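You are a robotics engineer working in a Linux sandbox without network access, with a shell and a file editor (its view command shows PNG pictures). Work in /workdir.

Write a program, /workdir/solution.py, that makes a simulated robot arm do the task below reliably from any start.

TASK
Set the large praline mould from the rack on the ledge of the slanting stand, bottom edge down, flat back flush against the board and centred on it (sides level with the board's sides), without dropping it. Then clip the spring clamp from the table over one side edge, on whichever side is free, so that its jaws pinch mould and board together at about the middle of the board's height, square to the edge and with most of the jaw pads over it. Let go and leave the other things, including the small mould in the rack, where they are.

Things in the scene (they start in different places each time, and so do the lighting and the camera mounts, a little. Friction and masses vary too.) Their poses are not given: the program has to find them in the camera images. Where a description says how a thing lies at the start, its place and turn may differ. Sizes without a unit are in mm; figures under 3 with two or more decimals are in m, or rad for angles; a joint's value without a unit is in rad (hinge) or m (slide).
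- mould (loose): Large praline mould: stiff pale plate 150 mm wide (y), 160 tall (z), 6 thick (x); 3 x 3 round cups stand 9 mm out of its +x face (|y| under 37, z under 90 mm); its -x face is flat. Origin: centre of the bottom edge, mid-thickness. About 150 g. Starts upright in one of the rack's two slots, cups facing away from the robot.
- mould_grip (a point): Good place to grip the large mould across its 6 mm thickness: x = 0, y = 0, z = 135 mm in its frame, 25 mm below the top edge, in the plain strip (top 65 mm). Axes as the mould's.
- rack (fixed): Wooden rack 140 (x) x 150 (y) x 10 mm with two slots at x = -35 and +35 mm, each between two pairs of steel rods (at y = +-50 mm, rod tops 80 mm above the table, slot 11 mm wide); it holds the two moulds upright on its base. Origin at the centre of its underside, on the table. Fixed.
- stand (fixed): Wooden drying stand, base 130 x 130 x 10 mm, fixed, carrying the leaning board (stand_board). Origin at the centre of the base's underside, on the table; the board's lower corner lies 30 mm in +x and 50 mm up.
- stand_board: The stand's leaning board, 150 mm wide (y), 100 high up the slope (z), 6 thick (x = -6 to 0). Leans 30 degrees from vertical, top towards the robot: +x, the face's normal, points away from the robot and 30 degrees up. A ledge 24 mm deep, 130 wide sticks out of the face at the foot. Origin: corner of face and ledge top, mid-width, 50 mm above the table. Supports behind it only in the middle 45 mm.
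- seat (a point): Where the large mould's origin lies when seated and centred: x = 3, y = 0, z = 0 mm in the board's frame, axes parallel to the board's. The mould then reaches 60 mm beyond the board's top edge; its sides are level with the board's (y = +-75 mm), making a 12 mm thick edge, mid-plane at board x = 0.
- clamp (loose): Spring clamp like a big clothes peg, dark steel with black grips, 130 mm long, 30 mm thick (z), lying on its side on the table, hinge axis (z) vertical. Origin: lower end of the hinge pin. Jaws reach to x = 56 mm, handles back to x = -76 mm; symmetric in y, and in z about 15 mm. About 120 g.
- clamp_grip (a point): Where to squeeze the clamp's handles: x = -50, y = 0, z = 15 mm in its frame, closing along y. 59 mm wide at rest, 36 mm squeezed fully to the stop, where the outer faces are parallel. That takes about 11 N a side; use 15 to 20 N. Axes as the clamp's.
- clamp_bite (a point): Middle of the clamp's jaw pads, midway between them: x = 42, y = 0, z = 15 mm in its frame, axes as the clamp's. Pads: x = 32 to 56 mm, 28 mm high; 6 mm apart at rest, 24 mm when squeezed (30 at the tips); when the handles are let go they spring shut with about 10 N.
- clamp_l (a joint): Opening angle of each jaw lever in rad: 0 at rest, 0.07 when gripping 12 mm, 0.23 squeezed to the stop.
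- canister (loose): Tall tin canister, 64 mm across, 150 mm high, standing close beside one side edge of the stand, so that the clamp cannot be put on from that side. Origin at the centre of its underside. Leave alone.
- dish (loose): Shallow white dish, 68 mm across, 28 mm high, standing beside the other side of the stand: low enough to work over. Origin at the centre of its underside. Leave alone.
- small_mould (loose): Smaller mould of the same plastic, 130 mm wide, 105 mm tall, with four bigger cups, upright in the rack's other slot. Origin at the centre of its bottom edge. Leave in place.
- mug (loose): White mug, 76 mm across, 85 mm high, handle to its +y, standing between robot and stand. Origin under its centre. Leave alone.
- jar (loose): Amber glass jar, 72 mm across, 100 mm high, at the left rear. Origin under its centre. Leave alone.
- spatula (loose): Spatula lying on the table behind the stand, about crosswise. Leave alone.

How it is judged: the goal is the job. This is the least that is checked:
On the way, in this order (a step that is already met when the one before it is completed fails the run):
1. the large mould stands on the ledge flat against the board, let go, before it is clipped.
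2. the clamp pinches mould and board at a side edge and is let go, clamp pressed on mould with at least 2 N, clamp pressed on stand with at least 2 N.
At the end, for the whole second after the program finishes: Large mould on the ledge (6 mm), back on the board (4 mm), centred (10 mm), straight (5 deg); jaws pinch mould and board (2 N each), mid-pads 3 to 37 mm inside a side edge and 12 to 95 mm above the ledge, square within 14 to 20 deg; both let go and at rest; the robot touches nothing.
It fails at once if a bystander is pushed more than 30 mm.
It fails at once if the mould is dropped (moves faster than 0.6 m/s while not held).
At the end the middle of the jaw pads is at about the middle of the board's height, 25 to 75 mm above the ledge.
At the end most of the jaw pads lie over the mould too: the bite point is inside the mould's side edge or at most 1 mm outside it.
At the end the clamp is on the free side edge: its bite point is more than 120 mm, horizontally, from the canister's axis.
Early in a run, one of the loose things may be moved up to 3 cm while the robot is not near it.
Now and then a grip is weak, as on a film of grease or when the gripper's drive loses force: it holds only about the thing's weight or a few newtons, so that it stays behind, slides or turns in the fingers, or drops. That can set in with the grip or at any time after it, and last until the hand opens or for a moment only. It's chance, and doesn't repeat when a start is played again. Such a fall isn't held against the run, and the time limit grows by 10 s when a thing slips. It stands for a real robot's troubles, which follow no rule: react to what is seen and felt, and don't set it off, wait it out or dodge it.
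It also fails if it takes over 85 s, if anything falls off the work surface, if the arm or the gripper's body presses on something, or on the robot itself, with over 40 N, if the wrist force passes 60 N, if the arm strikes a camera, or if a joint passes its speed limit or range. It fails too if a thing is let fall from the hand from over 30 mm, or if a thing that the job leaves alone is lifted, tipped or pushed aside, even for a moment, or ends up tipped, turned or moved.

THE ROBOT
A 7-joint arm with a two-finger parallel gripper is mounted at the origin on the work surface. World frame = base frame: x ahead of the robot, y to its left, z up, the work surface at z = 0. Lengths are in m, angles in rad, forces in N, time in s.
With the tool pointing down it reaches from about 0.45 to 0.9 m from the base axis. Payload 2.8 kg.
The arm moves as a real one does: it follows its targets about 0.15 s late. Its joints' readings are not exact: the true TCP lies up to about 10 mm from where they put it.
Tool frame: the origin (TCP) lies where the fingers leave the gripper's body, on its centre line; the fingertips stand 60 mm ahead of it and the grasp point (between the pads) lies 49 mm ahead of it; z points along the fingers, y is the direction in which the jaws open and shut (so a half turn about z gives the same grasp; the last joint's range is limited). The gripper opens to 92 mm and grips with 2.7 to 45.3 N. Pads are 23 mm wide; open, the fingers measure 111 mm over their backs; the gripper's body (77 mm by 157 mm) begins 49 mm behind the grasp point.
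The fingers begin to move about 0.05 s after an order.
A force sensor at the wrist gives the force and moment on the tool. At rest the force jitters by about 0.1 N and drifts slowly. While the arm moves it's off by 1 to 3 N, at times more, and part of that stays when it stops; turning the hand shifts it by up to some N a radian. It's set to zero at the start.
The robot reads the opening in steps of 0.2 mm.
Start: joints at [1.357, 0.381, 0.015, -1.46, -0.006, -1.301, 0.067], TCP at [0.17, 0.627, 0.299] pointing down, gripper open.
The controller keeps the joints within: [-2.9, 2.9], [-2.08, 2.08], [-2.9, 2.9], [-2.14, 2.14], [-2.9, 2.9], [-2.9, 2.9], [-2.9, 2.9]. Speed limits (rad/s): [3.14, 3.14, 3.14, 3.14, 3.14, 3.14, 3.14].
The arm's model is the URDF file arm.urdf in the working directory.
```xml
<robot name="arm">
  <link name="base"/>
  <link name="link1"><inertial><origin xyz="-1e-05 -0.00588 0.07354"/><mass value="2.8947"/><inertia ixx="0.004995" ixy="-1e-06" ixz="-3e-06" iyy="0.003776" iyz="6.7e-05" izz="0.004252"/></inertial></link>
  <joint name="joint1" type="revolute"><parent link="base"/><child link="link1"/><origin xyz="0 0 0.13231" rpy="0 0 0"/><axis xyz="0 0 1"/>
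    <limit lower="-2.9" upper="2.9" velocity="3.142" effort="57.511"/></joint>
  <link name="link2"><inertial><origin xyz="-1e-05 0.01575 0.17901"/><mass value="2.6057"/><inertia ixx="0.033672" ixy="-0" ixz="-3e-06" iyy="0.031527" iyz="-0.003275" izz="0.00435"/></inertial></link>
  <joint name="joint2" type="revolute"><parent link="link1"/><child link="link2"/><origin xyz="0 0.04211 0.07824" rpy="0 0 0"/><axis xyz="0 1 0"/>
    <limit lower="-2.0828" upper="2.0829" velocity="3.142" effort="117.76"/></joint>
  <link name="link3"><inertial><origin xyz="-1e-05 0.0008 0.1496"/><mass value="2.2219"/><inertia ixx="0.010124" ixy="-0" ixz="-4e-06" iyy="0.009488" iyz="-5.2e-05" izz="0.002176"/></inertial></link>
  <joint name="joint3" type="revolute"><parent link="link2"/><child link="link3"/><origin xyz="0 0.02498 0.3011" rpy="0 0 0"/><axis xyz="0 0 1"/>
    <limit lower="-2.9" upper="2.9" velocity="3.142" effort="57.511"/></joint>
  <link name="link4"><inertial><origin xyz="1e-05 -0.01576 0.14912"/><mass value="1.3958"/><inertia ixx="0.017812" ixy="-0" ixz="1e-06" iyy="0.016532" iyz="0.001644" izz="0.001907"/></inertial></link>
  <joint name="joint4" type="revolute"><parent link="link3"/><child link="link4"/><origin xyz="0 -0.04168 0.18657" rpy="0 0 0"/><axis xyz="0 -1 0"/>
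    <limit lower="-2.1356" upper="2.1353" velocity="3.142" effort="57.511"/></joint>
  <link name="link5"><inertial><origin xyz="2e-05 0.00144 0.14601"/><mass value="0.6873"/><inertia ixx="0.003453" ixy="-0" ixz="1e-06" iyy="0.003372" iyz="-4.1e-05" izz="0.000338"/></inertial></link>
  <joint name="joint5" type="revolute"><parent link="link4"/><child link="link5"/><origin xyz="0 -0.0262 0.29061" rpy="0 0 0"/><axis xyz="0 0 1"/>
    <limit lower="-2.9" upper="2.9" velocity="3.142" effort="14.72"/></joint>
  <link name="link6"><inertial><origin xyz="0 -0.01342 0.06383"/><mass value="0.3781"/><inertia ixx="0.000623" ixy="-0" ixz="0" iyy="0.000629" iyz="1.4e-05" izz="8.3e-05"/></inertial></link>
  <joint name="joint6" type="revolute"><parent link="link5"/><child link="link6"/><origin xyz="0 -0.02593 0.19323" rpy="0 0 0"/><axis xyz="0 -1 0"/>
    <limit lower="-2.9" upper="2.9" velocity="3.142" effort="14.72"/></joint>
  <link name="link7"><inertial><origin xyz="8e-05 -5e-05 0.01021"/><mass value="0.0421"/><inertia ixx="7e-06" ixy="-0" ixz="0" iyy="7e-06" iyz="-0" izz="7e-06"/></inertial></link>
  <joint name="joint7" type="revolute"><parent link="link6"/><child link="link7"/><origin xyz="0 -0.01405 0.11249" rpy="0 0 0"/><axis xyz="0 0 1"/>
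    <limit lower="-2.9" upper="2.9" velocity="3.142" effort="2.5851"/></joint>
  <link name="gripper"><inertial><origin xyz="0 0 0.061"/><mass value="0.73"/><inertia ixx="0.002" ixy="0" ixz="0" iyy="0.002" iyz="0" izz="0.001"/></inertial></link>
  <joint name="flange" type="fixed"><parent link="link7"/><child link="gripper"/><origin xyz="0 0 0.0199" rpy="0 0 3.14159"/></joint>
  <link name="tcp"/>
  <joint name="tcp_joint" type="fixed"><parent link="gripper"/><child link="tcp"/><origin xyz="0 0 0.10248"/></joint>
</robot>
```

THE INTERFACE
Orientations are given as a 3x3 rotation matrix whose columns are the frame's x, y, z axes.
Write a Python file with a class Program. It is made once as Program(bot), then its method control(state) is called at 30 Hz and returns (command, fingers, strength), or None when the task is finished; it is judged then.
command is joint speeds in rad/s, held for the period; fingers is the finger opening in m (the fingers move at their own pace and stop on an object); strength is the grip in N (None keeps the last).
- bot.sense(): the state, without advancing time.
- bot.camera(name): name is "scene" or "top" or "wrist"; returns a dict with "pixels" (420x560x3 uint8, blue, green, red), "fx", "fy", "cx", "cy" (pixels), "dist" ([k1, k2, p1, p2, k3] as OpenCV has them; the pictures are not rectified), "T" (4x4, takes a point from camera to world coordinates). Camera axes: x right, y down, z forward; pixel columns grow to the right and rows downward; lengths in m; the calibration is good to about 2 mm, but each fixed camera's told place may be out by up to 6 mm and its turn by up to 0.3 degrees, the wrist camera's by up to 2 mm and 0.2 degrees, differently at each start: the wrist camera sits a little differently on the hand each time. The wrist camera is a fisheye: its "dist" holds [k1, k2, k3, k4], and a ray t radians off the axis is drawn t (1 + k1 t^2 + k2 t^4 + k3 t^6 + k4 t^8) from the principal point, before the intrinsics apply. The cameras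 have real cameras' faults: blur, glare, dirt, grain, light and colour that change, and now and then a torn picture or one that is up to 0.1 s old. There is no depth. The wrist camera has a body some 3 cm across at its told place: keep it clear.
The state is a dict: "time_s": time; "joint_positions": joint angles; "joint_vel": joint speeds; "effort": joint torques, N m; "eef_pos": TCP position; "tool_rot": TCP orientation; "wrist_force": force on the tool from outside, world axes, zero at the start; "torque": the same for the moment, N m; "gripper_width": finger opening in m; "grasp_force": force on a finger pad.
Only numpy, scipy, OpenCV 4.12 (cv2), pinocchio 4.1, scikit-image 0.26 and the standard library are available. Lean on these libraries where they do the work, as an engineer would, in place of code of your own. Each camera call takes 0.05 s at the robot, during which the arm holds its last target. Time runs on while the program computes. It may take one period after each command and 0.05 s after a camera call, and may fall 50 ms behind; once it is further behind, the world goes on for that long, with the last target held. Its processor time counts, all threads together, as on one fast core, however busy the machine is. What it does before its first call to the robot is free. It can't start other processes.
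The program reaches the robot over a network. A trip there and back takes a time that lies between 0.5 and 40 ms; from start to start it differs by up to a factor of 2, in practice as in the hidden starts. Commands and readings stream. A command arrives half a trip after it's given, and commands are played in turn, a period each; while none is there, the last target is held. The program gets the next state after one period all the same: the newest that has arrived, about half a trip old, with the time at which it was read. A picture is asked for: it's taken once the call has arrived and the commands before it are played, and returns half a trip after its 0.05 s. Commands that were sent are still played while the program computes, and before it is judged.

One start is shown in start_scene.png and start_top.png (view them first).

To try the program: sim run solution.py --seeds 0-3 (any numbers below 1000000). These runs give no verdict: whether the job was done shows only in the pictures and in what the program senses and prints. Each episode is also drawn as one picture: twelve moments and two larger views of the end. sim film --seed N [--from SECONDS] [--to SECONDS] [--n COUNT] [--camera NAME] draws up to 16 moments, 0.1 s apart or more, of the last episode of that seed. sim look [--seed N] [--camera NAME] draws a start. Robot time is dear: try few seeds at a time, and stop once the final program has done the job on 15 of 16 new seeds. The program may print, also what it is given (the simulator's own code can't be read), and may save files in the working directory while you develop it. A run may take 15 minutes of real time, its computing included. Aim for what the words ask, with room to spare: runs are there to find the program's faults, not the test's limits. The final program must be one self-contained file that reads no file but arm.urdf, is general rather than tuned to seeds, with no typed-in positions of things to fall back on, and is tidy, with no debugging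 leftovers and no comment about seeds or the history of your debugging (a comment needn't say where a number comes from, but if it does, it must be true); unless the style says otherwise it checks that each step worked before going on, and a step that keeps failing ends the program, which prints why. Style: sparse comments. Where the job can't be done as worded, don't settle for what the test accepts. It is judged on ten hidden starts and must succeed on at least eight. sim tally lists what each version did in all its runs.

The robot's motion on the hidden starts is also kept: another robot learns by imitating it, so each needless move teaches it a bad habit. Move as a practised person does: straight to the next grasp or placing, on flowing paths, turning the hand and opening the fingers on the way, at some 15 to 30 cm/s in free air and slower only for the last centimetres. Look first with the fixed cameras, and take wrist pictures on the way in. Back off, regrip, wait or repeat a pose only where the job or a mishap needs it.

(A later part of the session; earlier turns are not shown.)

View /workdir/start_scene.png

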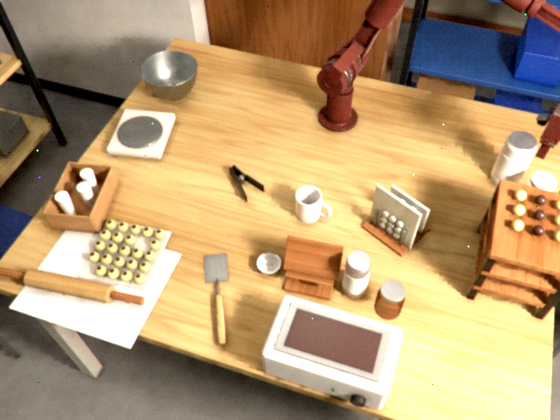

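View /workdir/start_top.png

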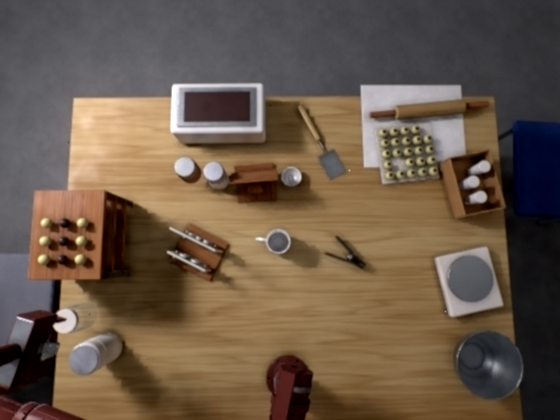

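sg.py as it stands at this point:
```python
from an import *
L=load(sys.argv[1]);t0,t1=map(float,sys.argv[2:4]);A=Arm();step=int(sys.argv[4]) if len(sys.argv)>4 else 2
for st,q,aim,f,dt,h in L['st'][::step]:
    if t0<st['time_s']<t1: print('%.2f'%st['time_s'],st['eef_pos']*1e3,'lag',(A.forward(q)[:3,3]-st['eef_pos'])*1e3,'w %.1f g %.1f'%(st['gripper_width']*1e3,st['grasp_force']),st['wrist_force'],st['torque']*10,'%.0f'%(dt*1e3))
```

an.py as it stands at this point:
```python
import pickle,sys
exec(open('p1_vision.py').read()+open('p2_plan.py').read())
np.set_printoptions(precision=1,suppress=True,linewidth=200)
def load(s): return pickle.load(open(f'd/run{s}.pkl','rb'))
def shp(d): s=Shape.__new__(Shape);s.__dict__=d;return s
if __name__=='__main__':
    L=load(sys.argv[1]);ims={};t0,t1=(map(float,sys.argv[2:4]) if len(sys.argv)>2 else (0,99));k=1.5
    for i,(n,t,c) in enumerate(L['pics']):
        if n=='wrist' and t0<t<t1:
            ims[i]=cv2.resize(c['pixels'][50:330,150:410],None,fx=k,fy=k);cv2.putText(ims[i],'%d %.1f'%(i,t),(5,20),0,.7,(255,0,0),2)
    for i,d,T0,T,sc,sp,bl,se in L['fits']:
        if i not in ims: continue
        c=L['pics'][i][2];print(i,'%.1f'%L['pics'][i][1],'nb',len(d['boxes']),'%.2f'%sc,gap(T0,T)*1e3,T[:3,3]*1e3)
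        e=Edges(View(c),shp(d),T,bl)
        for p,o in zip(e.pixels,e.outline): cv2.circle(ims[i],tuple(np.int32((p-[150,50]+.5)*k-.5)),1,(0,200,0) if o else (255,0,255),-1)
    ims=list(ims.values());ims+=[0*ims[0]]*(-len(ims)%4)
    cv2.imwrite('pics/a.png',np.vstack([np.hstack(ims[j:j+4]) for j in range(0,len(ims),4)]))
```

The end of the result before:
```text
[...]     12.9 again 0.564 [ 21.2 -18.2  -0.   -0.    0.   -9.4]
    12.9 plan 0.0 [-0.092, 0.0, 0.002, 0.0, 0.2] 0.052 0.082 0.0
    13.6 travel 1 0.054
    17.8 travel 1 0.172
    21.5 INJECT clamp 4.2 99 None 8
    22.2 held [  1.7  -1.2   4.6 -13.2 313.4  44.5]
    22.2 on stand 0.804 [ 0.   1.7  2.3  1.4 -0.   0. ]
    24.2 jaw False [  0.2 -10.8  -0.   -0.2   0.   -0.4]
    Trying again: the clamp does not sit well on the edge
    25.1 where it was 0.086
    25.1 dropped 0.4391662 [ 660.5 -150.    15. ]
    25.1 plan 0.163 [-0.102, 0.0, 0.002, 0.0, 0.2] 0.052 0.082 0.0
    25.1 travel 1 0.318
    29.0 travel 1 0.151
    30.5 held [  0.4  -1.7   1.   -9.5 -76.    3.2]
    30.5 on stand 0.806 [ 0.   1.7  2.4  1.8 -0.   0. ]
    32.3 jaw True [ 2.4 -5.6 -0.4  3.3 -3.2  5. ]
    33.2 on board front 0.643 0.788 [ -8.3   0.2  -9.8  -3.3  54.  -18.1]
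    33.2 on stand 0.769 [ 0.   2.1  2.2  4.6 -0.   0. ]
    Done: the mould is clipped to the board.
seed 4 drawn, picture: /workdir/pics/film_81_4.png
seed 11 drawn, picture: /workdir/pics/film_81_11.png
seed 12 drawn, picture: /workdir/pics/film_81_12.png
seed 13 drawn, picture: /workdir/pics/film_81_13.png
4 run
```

```bash
cd /workdir; export OMP_NUM_THREADS=1; python3 sg.py 4 27.0 27.9 1; python3 an.py 4 22 34 | grep 'nb 4'; cp pics/a.png pics/b.png; python3 an.py 12 17 21 >/dev/null; python3 - <<'E'
from an import *
L=load(4);ims=[]
for n,t,c in L['pics']:
    if n=='scene' and t>1: 
        p=np.int32(View(c).project(apply(L['stand']@BOARD,np.array([0,-.05,.09]))))
        im=cv2.resize(c['pixels'][p[1]-60:p[1]+50,p[0]-55:p[0]+55],None,fx=3.5,fy=3.5,interpolation=cv2.INTER_CUBIC);cv2.putText(im,'%.1f'%t,(5,20),0,.7,(255,0,0),2);ims.append(im)
ims+=[0*ims[0]]*(-len(ims)%4)
cv2.imwrite('pics/c.png',np.vstack([np.hstack(ims[j:j+4]) for j in range(0,len(ims),4)]))
E
```

View /workdir/pics/b.png

View /workdir/pics/c.png

View /workdir/pics/a.png

```text
27.03 [ 581.5 -157.7  149.3] lag [ 3.3 -0.8 -0. ] w 35.5 g 20.0 [ 0.1  0.4 -1.4] [-0.5  4.2  0.1] 0
27.07 [ 582.1 -157.8  149.1] lag [ 3.2 -0.7  0.6] w 35.5 g 20.0 [ 0.   0.6 -1.3] [-0.5  4.1  0.1] 0
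27.10 [ 582.8 -158.   149. ] lag [ 3.1 -0.6  1. ] w 35.5 g 20.0 [ 0.   0.4 -1.1] [-0.5  4.1  0.1] 0
27.13 [ 583.4 -158.1  149. ] lag [ 3.  -0.6  1.2] w 35.5 g 20.0 [ 0.1  0.7 -1.5] [-0.4  4.2  0.1] 0
27.17 [ 584.1 -158.3  149.2] lag [ 2.8 -0.5  1.3] w 35.5 g 20.0 [ 0.3  0.8 -1.3] [-0.5  4.   0.1] 1
27.20 [ 584.8 -158.4  149.5] lag [ 2.7 -0.4  1.3] w 35.5 g 20.0 [ 0.5  0.5 -1.2] [-0.5  3.9  0.1] 0
27.23 [ 585.4 -158.5  149.8] lag [ 2.6 -0.4  1.3] w 35.5 g 20.0 [ 0.3  0.4 -0.8] [-0.5  4.   0.1] 0
27.27 [ 585.9 -158.6  150.1] lag [ 2.5 -0.4  1.4] w 35.5 g 20.0 [ 0.4  0.2 -0.8] [-0.5  4.   0.1] 0
27.30 [ 586.4 -158.6  150.3] lag [ 2.6 -0.4  1.5] w 35.5 g 20.0 [-0.2  0.5 -1. ] [-0.4  5.   0.8] 1
27.33 [ 586.6 -158.7  150.3] lag [ 2.9 -0.4  1.7] w 35.5 g 20.0 [-0.3  0.6 -1.2] [-0.1  5.5  1. ] 0
27.37 [ 586.9 -158.8  150.4] lag [ 3.  -0.4  1.9] w 35.5 g 20.0 [-1.   0.3 -1.4] [-1.   6.3  0.9] 0
27.40 [ 587.3 -158.8  150.5] lag [ 3.  -0.5  2.1] w 35.5 g 20.0 [-1.6  0.2 -1.5] [-1.3  7.6  1.7] 1
27.43 [ 587.4 -158.9  150.4] lag [-0.4  0.1 -0.3] w 35.5 g 20.0 [-2.   0.8 -1.6] [-0.2  8.5  2.8] 0
27.47 [ 588.  -158.9  150.7] lag [-1.   0.1 -0.5] w 46.3 g 3.9 [-0.7  0.6 -2. ] [0.5 5.6 1.2] 0
27.50 [ 588.9 -159.   151.3] lag [-1.9  0.2 -1.1] w 56.6 g 1.4 [ 0.8 -1.  -1.5] [-0.9  3.7 -0.6] 0
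27.53 [ 589.4 -158.8  151.8] lag [-2.4  0.  -1.6] w 60.3 g 0.4 [ 0.2  0.3 -0.4] [0.3 3.7 0.3] 0
27.57 [ 589.3 -158.6  151.6] lag [-2.3 -0.2 -1.4] w 66.4 g 0.4 [-0.4  0.7 -0.8] [1.1 4.1 0.4] 0
27.60 [ 589.4 -158.4  151.6] lag [-2.6 -0.4 -1.2] w 73.0 g 0.3 [-0.4  0.5 -0.7] [0.8 3.7 0.2] 0
27.63 [ 589.6 -158.   151.7] lag [-3.1 -0.8 -0.7] w 76.4 g 0.2 [-0.1 -0.1 -0.3] [0.2 3.2 0.1] 0
27.67 [ 589.6 -157.6  151.6] lag [-3.8 -1.2  0.5] w 78.4 g 0.0 [-0.2  0.1 -0.7] [0.1 3.3 0.1] 0
27.70 [ 589.8 -157.3  151.8] lag [-5.1 -1.5  2.2] w 79.1 g 0.0 [0.5 0.4 0.4] [0.2 2.5 0.1] 0
27.73 [ 589.7 -157.3  151.7] lag [-6.4 -1.4  4.8] w 79.6 g 0.0 [ 0.5 -0.  -0.2] [0.  2.8 0.1] 0
27.77 [ 589.3 -157.5  151.6] lag [-7.9 -1.2  8.1] w 79.9 g 0.0 [ 0.2 -0.1 -0.4] [ 0.1  2.9 -0. ] 1
27.80 [ 588.6 -157.8  152. ] lag [-9.4 -1.  11.5] w 79.9 g 0.0 [ 0.3  0.3 -0.4] [0.  2.9 0.1] 1
27.83 [ 587.6 -158.   152.8] lag [-10.7  -0.8  14.7] w 79.9 g 0.0 [ 0.6 -0.2  0. ] [0.2 2.8 0.1] 0
27.87 [ 586.2 -158.2  154.2] lag [-11.8  -0.5  17.5] w 79.9 g 0.0 [ 0.3 -0.2  0.1] [0.1 2.9 0.1] 0
25 23.7 nb 4 0.45 [ -2.4 -16.4   1.3   0.7   2.7   9.5] [629.6  -3.9   1.2]
26 24.1 nb 4 0.46 [ 0.1  6.5  0.6 -1.1 -3.2 16.3] [630.8   2.5   1.9]
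27 24.4 nb 4 0.46 [ 0.2 -6.7  1.  -1.2 -2.9  4.9] [629.9  -4.2   2.9]
34 32.7 nb 4 0.48 [ 0.2  3.8  1.5 -0.5 -1.2 17.6] [630.7  -0.4   4.3]
35 33.0 nb 4 0.48 [ 0.4 -0.6  1.6 -1.2 -0.3  9.4] [630.9  -1.1   6. ]
36 33.3 nb 4 0.43 [ 0.4  3.4 -1.4  0.8 -2.  -9.8] [631.7   2.2   4.6]
37 33.5 nb 4 0.45 [ 0.1  3.8  0.7  0.7 -1.2 -6.9] [631.6   3.2   5.3]
```

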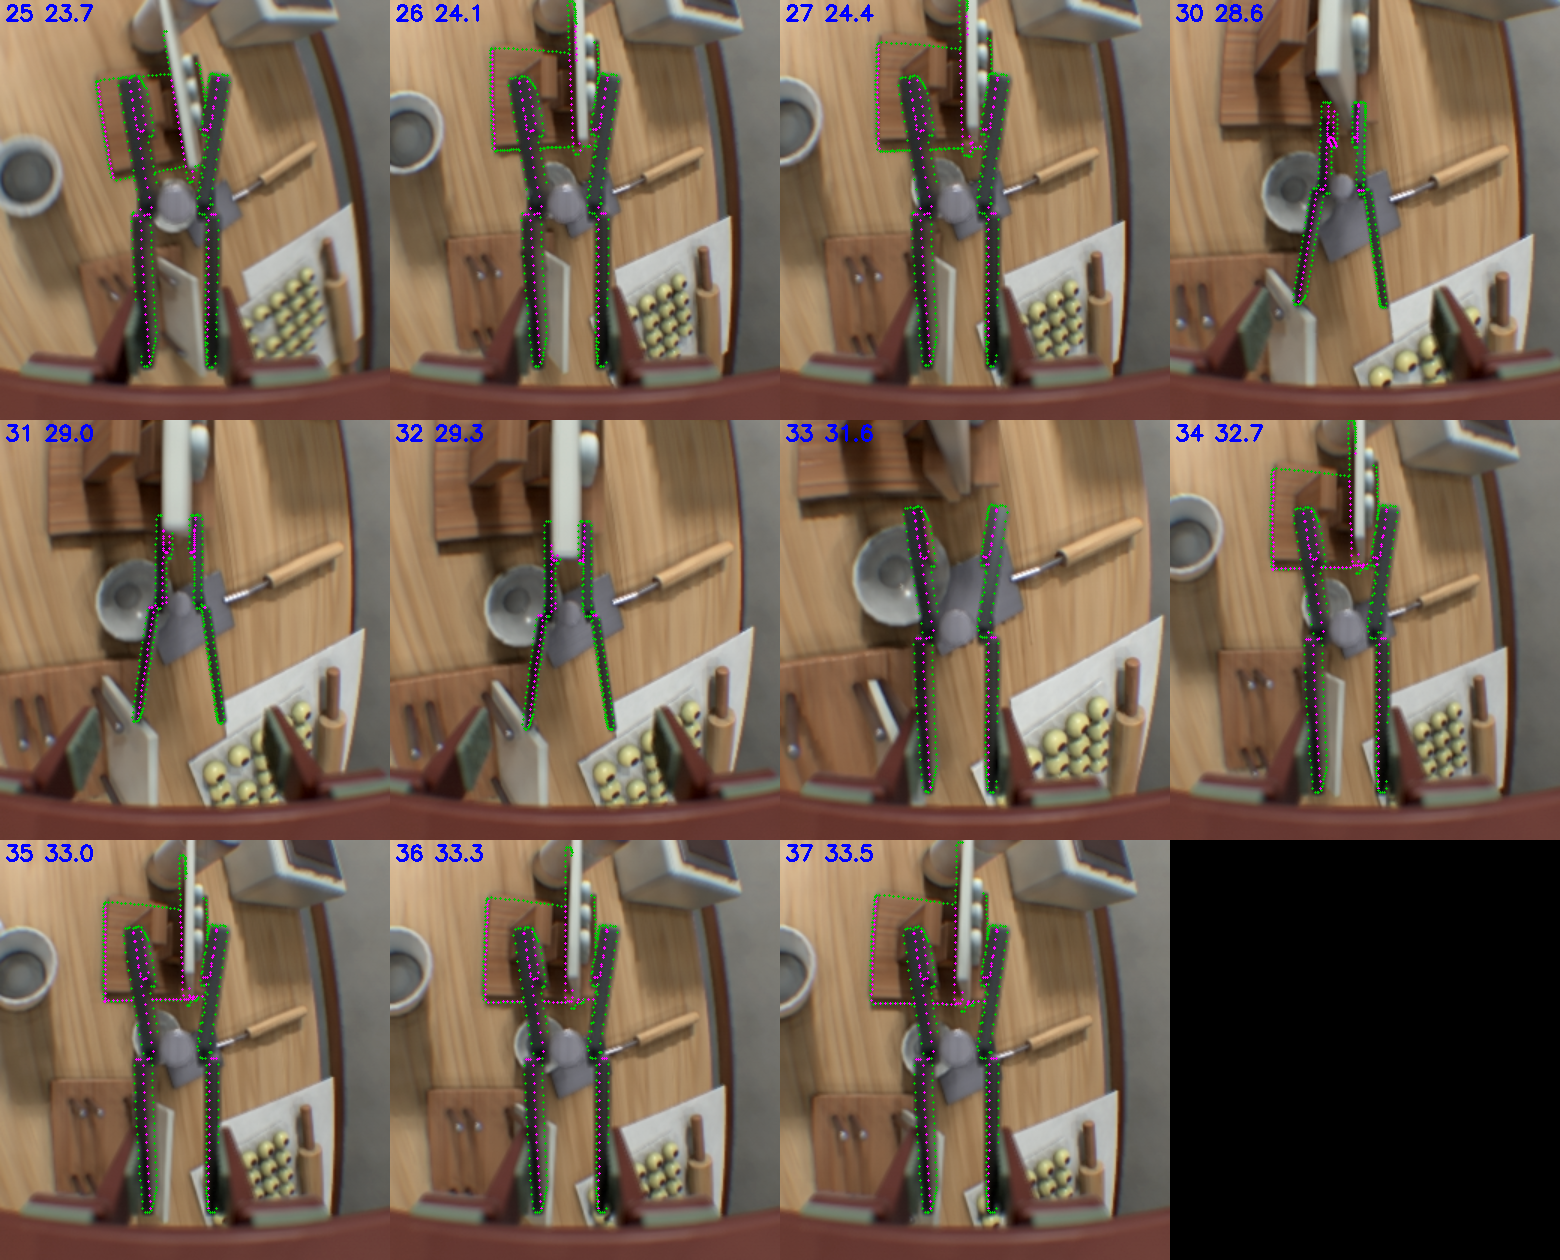

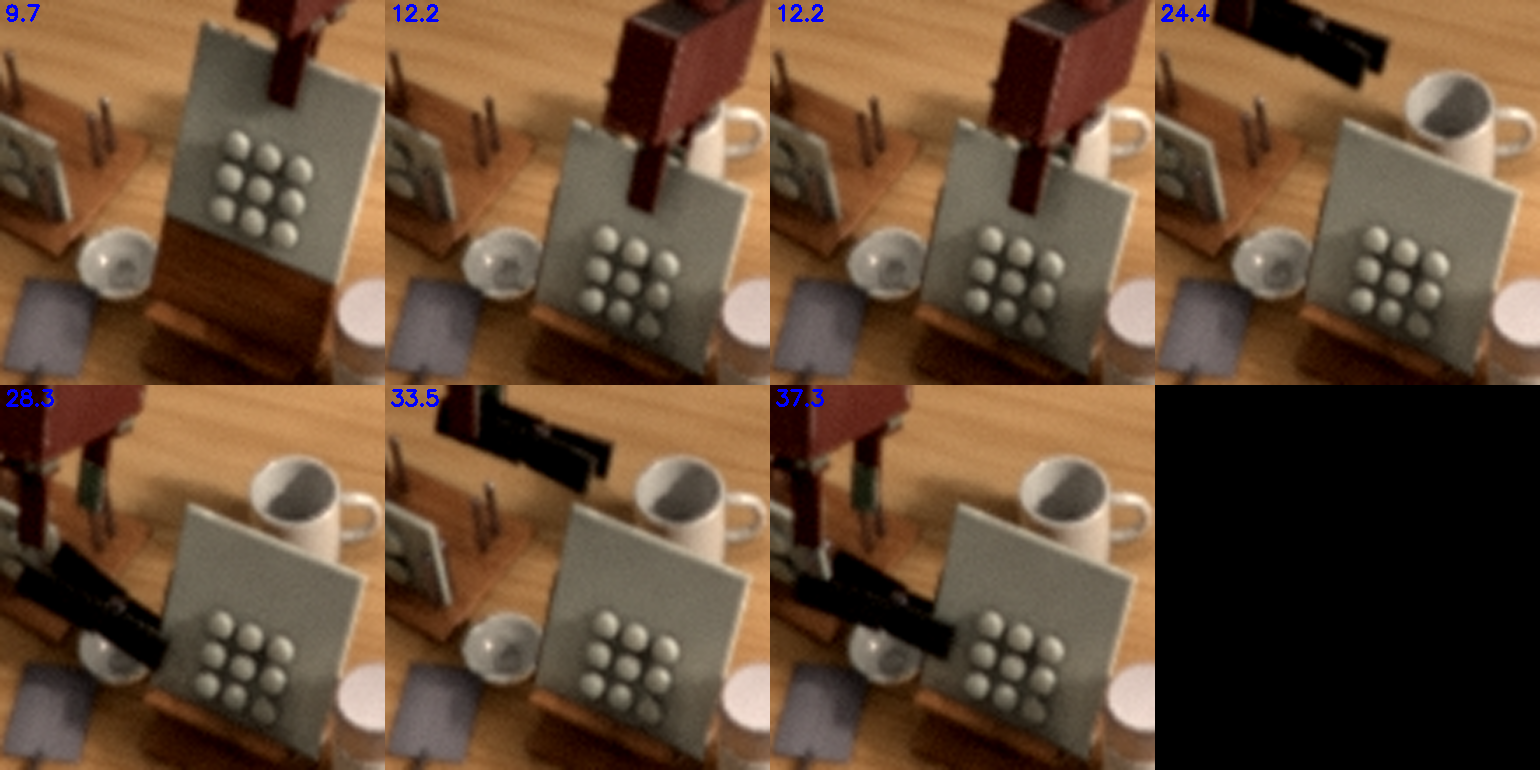

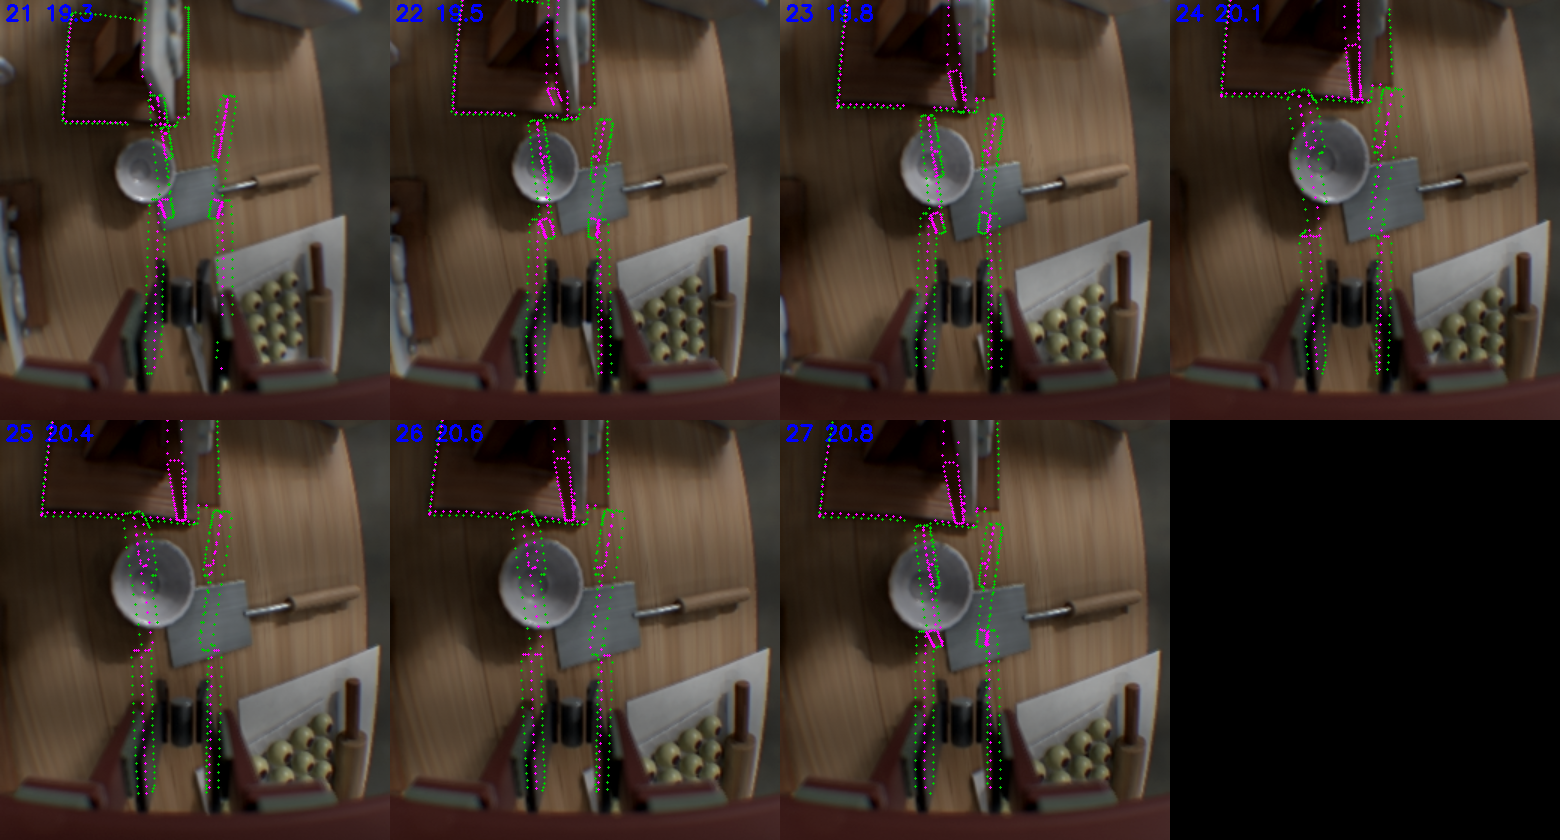

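```bash
cd /workdir; export OMP_NUM_THREADS=1; cat > rp5.py <<'E'
from an import *
R=pickle.load(open('d/res0.pk','rb'))
UP=Shape(WOOD,moved(inv(BOARD),STAND.boxes[:2]),step=4*MM)
ims=[]
for s in [1,2,3,4,5,6,8,10,11,12,13,14,15,16]:
    L=load(s);F=L['fits'];P=L['pics']
    ps=[c for n,t,c in P if n=='scene'][:3];v0=View(dict(ps[0],pixels=np.sort([p['pixels'] for p in ps],axis=0)[1]))
    can=[box((-30,30),(-30,30),(0,152),frame(*R[s]['canister'],yaw=heading(R[s]['stand'])))]
    S,sc=fit(v0,STAND,R[s]['stand'],ON_TABLE,can,lattice(.015,.015,yaw=.04))
    B,sc2=fit(v0,UP,S@BOARD,(0,.005,.005,0,0,0),can)
    ms=[]
    sc_i=[i for i,(n,t,c) in enumerate(P) if n=='scene']
    T=np.array([x[0]['time_s'] for x in L['st']])
    held=[i for i in sc_i if P[i][1]>1 and L['st'][np.searchsorted(T,P[i][1])][5]=='clamp']
    out=[]
    for i in held:
        v=View(P[i][2]);M,c1=fit(v,MOULD,S@SEAT,(0,.01,.005,0,0,0),can,lattice(y=.015,z=.006))
        f=[f for f in F if f[0]<i and f[5][0]==.004][-1];g=[f for f in F if f[0]<i and len(f[1]['boxes'])==4 and f[4]>.35][-1]
        toolw=P[f[0]][2]['T']@inv(L['mount']);st=L['st'][np.searchsorted(T,P[i][1])+1][0];tool=pose(st['eef_pos'],st['tool_rot'])
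        C0=S@inv(g[3])@tool@inv(toolw)@f[3]
        C,c2=fit(v,HELD_CLAMP,C0,(.01,.001,.01,0,.03,0),moved(S@inv(g[3])@tool,hand_in_view(.036))+moved(M,MOULD.boxes),lattice(x=.021,z=.021))
        j=[j for j in sc_i if j>i][0];v2=View(P[j][2])
        W=S@BOARD@frame(0,R[s]['side']*.057,.052,yaw=-R[s]['side']*np.pi/2)
        E,c3=fit(v2,SET_CLAMP,W,(0.01,.001,.01,.01,.1,.02),moved(M,MOULD.boxes),lattice(x=.024,z=.036,pitch=.32,step=.004,turn=.08))
        k=S@SEAT@inv(M)
        print(s,'anchor',gap(S@BOARD,B)[1:3]*1e3,'mould',gap(S@SEAT,M)[1:3]*1e3,'| entry %.2f'%c2,gap(C0@frame(.092),k@C@frame(.092))[[0,2,4]]*1e3,'final %.2f'%c3,gap(W,k@E)[[0,2,4]]*1e3,'stand jump',gap([f for f in F if len(f[1]['boxes'])==4 and len(f[6])<=10][-1][3],g[3])[:3]*1e3)
    c=np.int32(v.project((S@BOARD@frame(z=.03))[:3,3]));k=4.5
    im=cv2.resize(ps[0]['pixels'][c[1]-40:c[1]+40,c[0]-44:c[0]+44],None,fx=k,fy=k,interpolation=cv2.INTER_CUBIC)
    im=np.uint8(255*(im/255)**.6)
    for sh,X,col in((STAND,S,(0,200,0)),(UP,B,(255,0,0))):
        e=Edges(v0,sh,X,can)
        for p in e.pixels[e.outline]: cv2.circle(im,tuple(np.int32((p-c+[44,40]+.5)*k)),1,col,-1)
    cv2.putText(im,str(s),(5,20),0,.7,(255,0,0),2);ims.append(im)
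ims+=[0*ims[0]]*(-len(ims)%4)
cv2.imwrite('pics/a.png',np.vstack([np.hstack(ims[j:j+4]) for j in range(0,len(ims),4)]))
E
python3 rp5.py
```

View /workdir/pics/a.png

```text
1 anchor [0.1 3.7] mould [ 0.5 -1. ] | entry 0.75 [-1.  -9.2 15.2] final 0.25 [ -30.2  -40.  -316.1] stand jump [ 6.6  5.1 -9.7]
1 anchor [0.1 3.7] mould [ 0.5 -1. ] | entry 0.75 [ 0.3 -3.5 30.2] final 0.71 [-3.   2.2 19.8] stand jump [ 3.7  6.1 -6.2]
2 anchor [-0.2 -1.2] mould [-3.8  3.7] | entry 0.63 [  0.7 -11.2 -23.5] final 0.68 [ 7.4 -4.  -7.4] stand jump [ 6.8 -3.7  7.2]
4 anchor [-0.4 -0.6] mould [6.5 5.6] | entry 0.55 [-24.8  -9.8  14.3] final 0.64 [-23.7 -19.3 184.1] stand jump [ -0.4 -16.6   0.2]
4 anchor [-0.4 -0.6] mould [6.5 5.8] | entry 0.61 [-16.8  -8.6   8.6] final 0.68 [-13.   -3.3   2.4] stand jump [-0.  -9.   2.6]
6 anchor [-0.1 -0.5] mould [2.2 5. ] | entry 0.59 [ -7.7 -20.   47.8] final 0.62 [ -2.6 -16.3  73.8] stand jump [  6.5  -2.3 -13.2]
8 anchor [-0.3 -0.9] mould [0.8 3.7] | entry 0.55 [ -9.6 -12.3  27.7] final 0.64 [-5.5 -9.9 58.9] stand jump [ 0.6 -3.9 -2.5]
10 anchor [ 0.5 -0.7] mould [3.6 4.5] | entry 0.62 [-9.  -2.2 10. ] final 0.63 [-6.4  1.7  1.2] stand jump [  1.5  -6.6 -11.1]
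11 anchor [-0.1 -0.9] mould [2.1 3.2] | entry 0.60 [ -5.  -11.4  23.3] final 0.63 [-4.5 -7.5 41.8] stand jump [ 4.5 -3.1  2.6]
13 anchor [-0.2 -0.5] mould [1.6 2.3] | entry 0.66 [  0.7 -24.9  21. ] final 0.34 [-32.2 -38.5 -37.2] stand jump [ 2.1 -6.4 -6.8]
13 anchor [-0.2 -0.5] mould [1.6 2.4] | entry 0.65 [ -7.4 -11.4  19.6] final 0.64 [ -8.2 -10.   54. ] stand jump [ 2.3 -6.6 -8.1]
14 anchor [-0.5 -1. ] mould [0.2 2.4] | entry 0.61 [-5.7 -2.5 16.2] final 0.60 [-7.1 -0.1 24.3] stand jump [-2.4 10.5  1.7]
15 anchor [-0.5  1.6] mould [ 1.5 -0.6] | entry 0.59 [-7.6 -8.3 52.6] final 0.68 [-5.5 -1.  52. ] stand jump [ 3.4 -6.5 -7.9]
16 anchor [-3.2  4.2] mould [-3.6 -0.4] | entry 0.56 [ 3.5 -7.5 34.9] final 0.62 [-7.5 -4.1 41.1] stand jump [-2.8 -4.9 -2.2]
```

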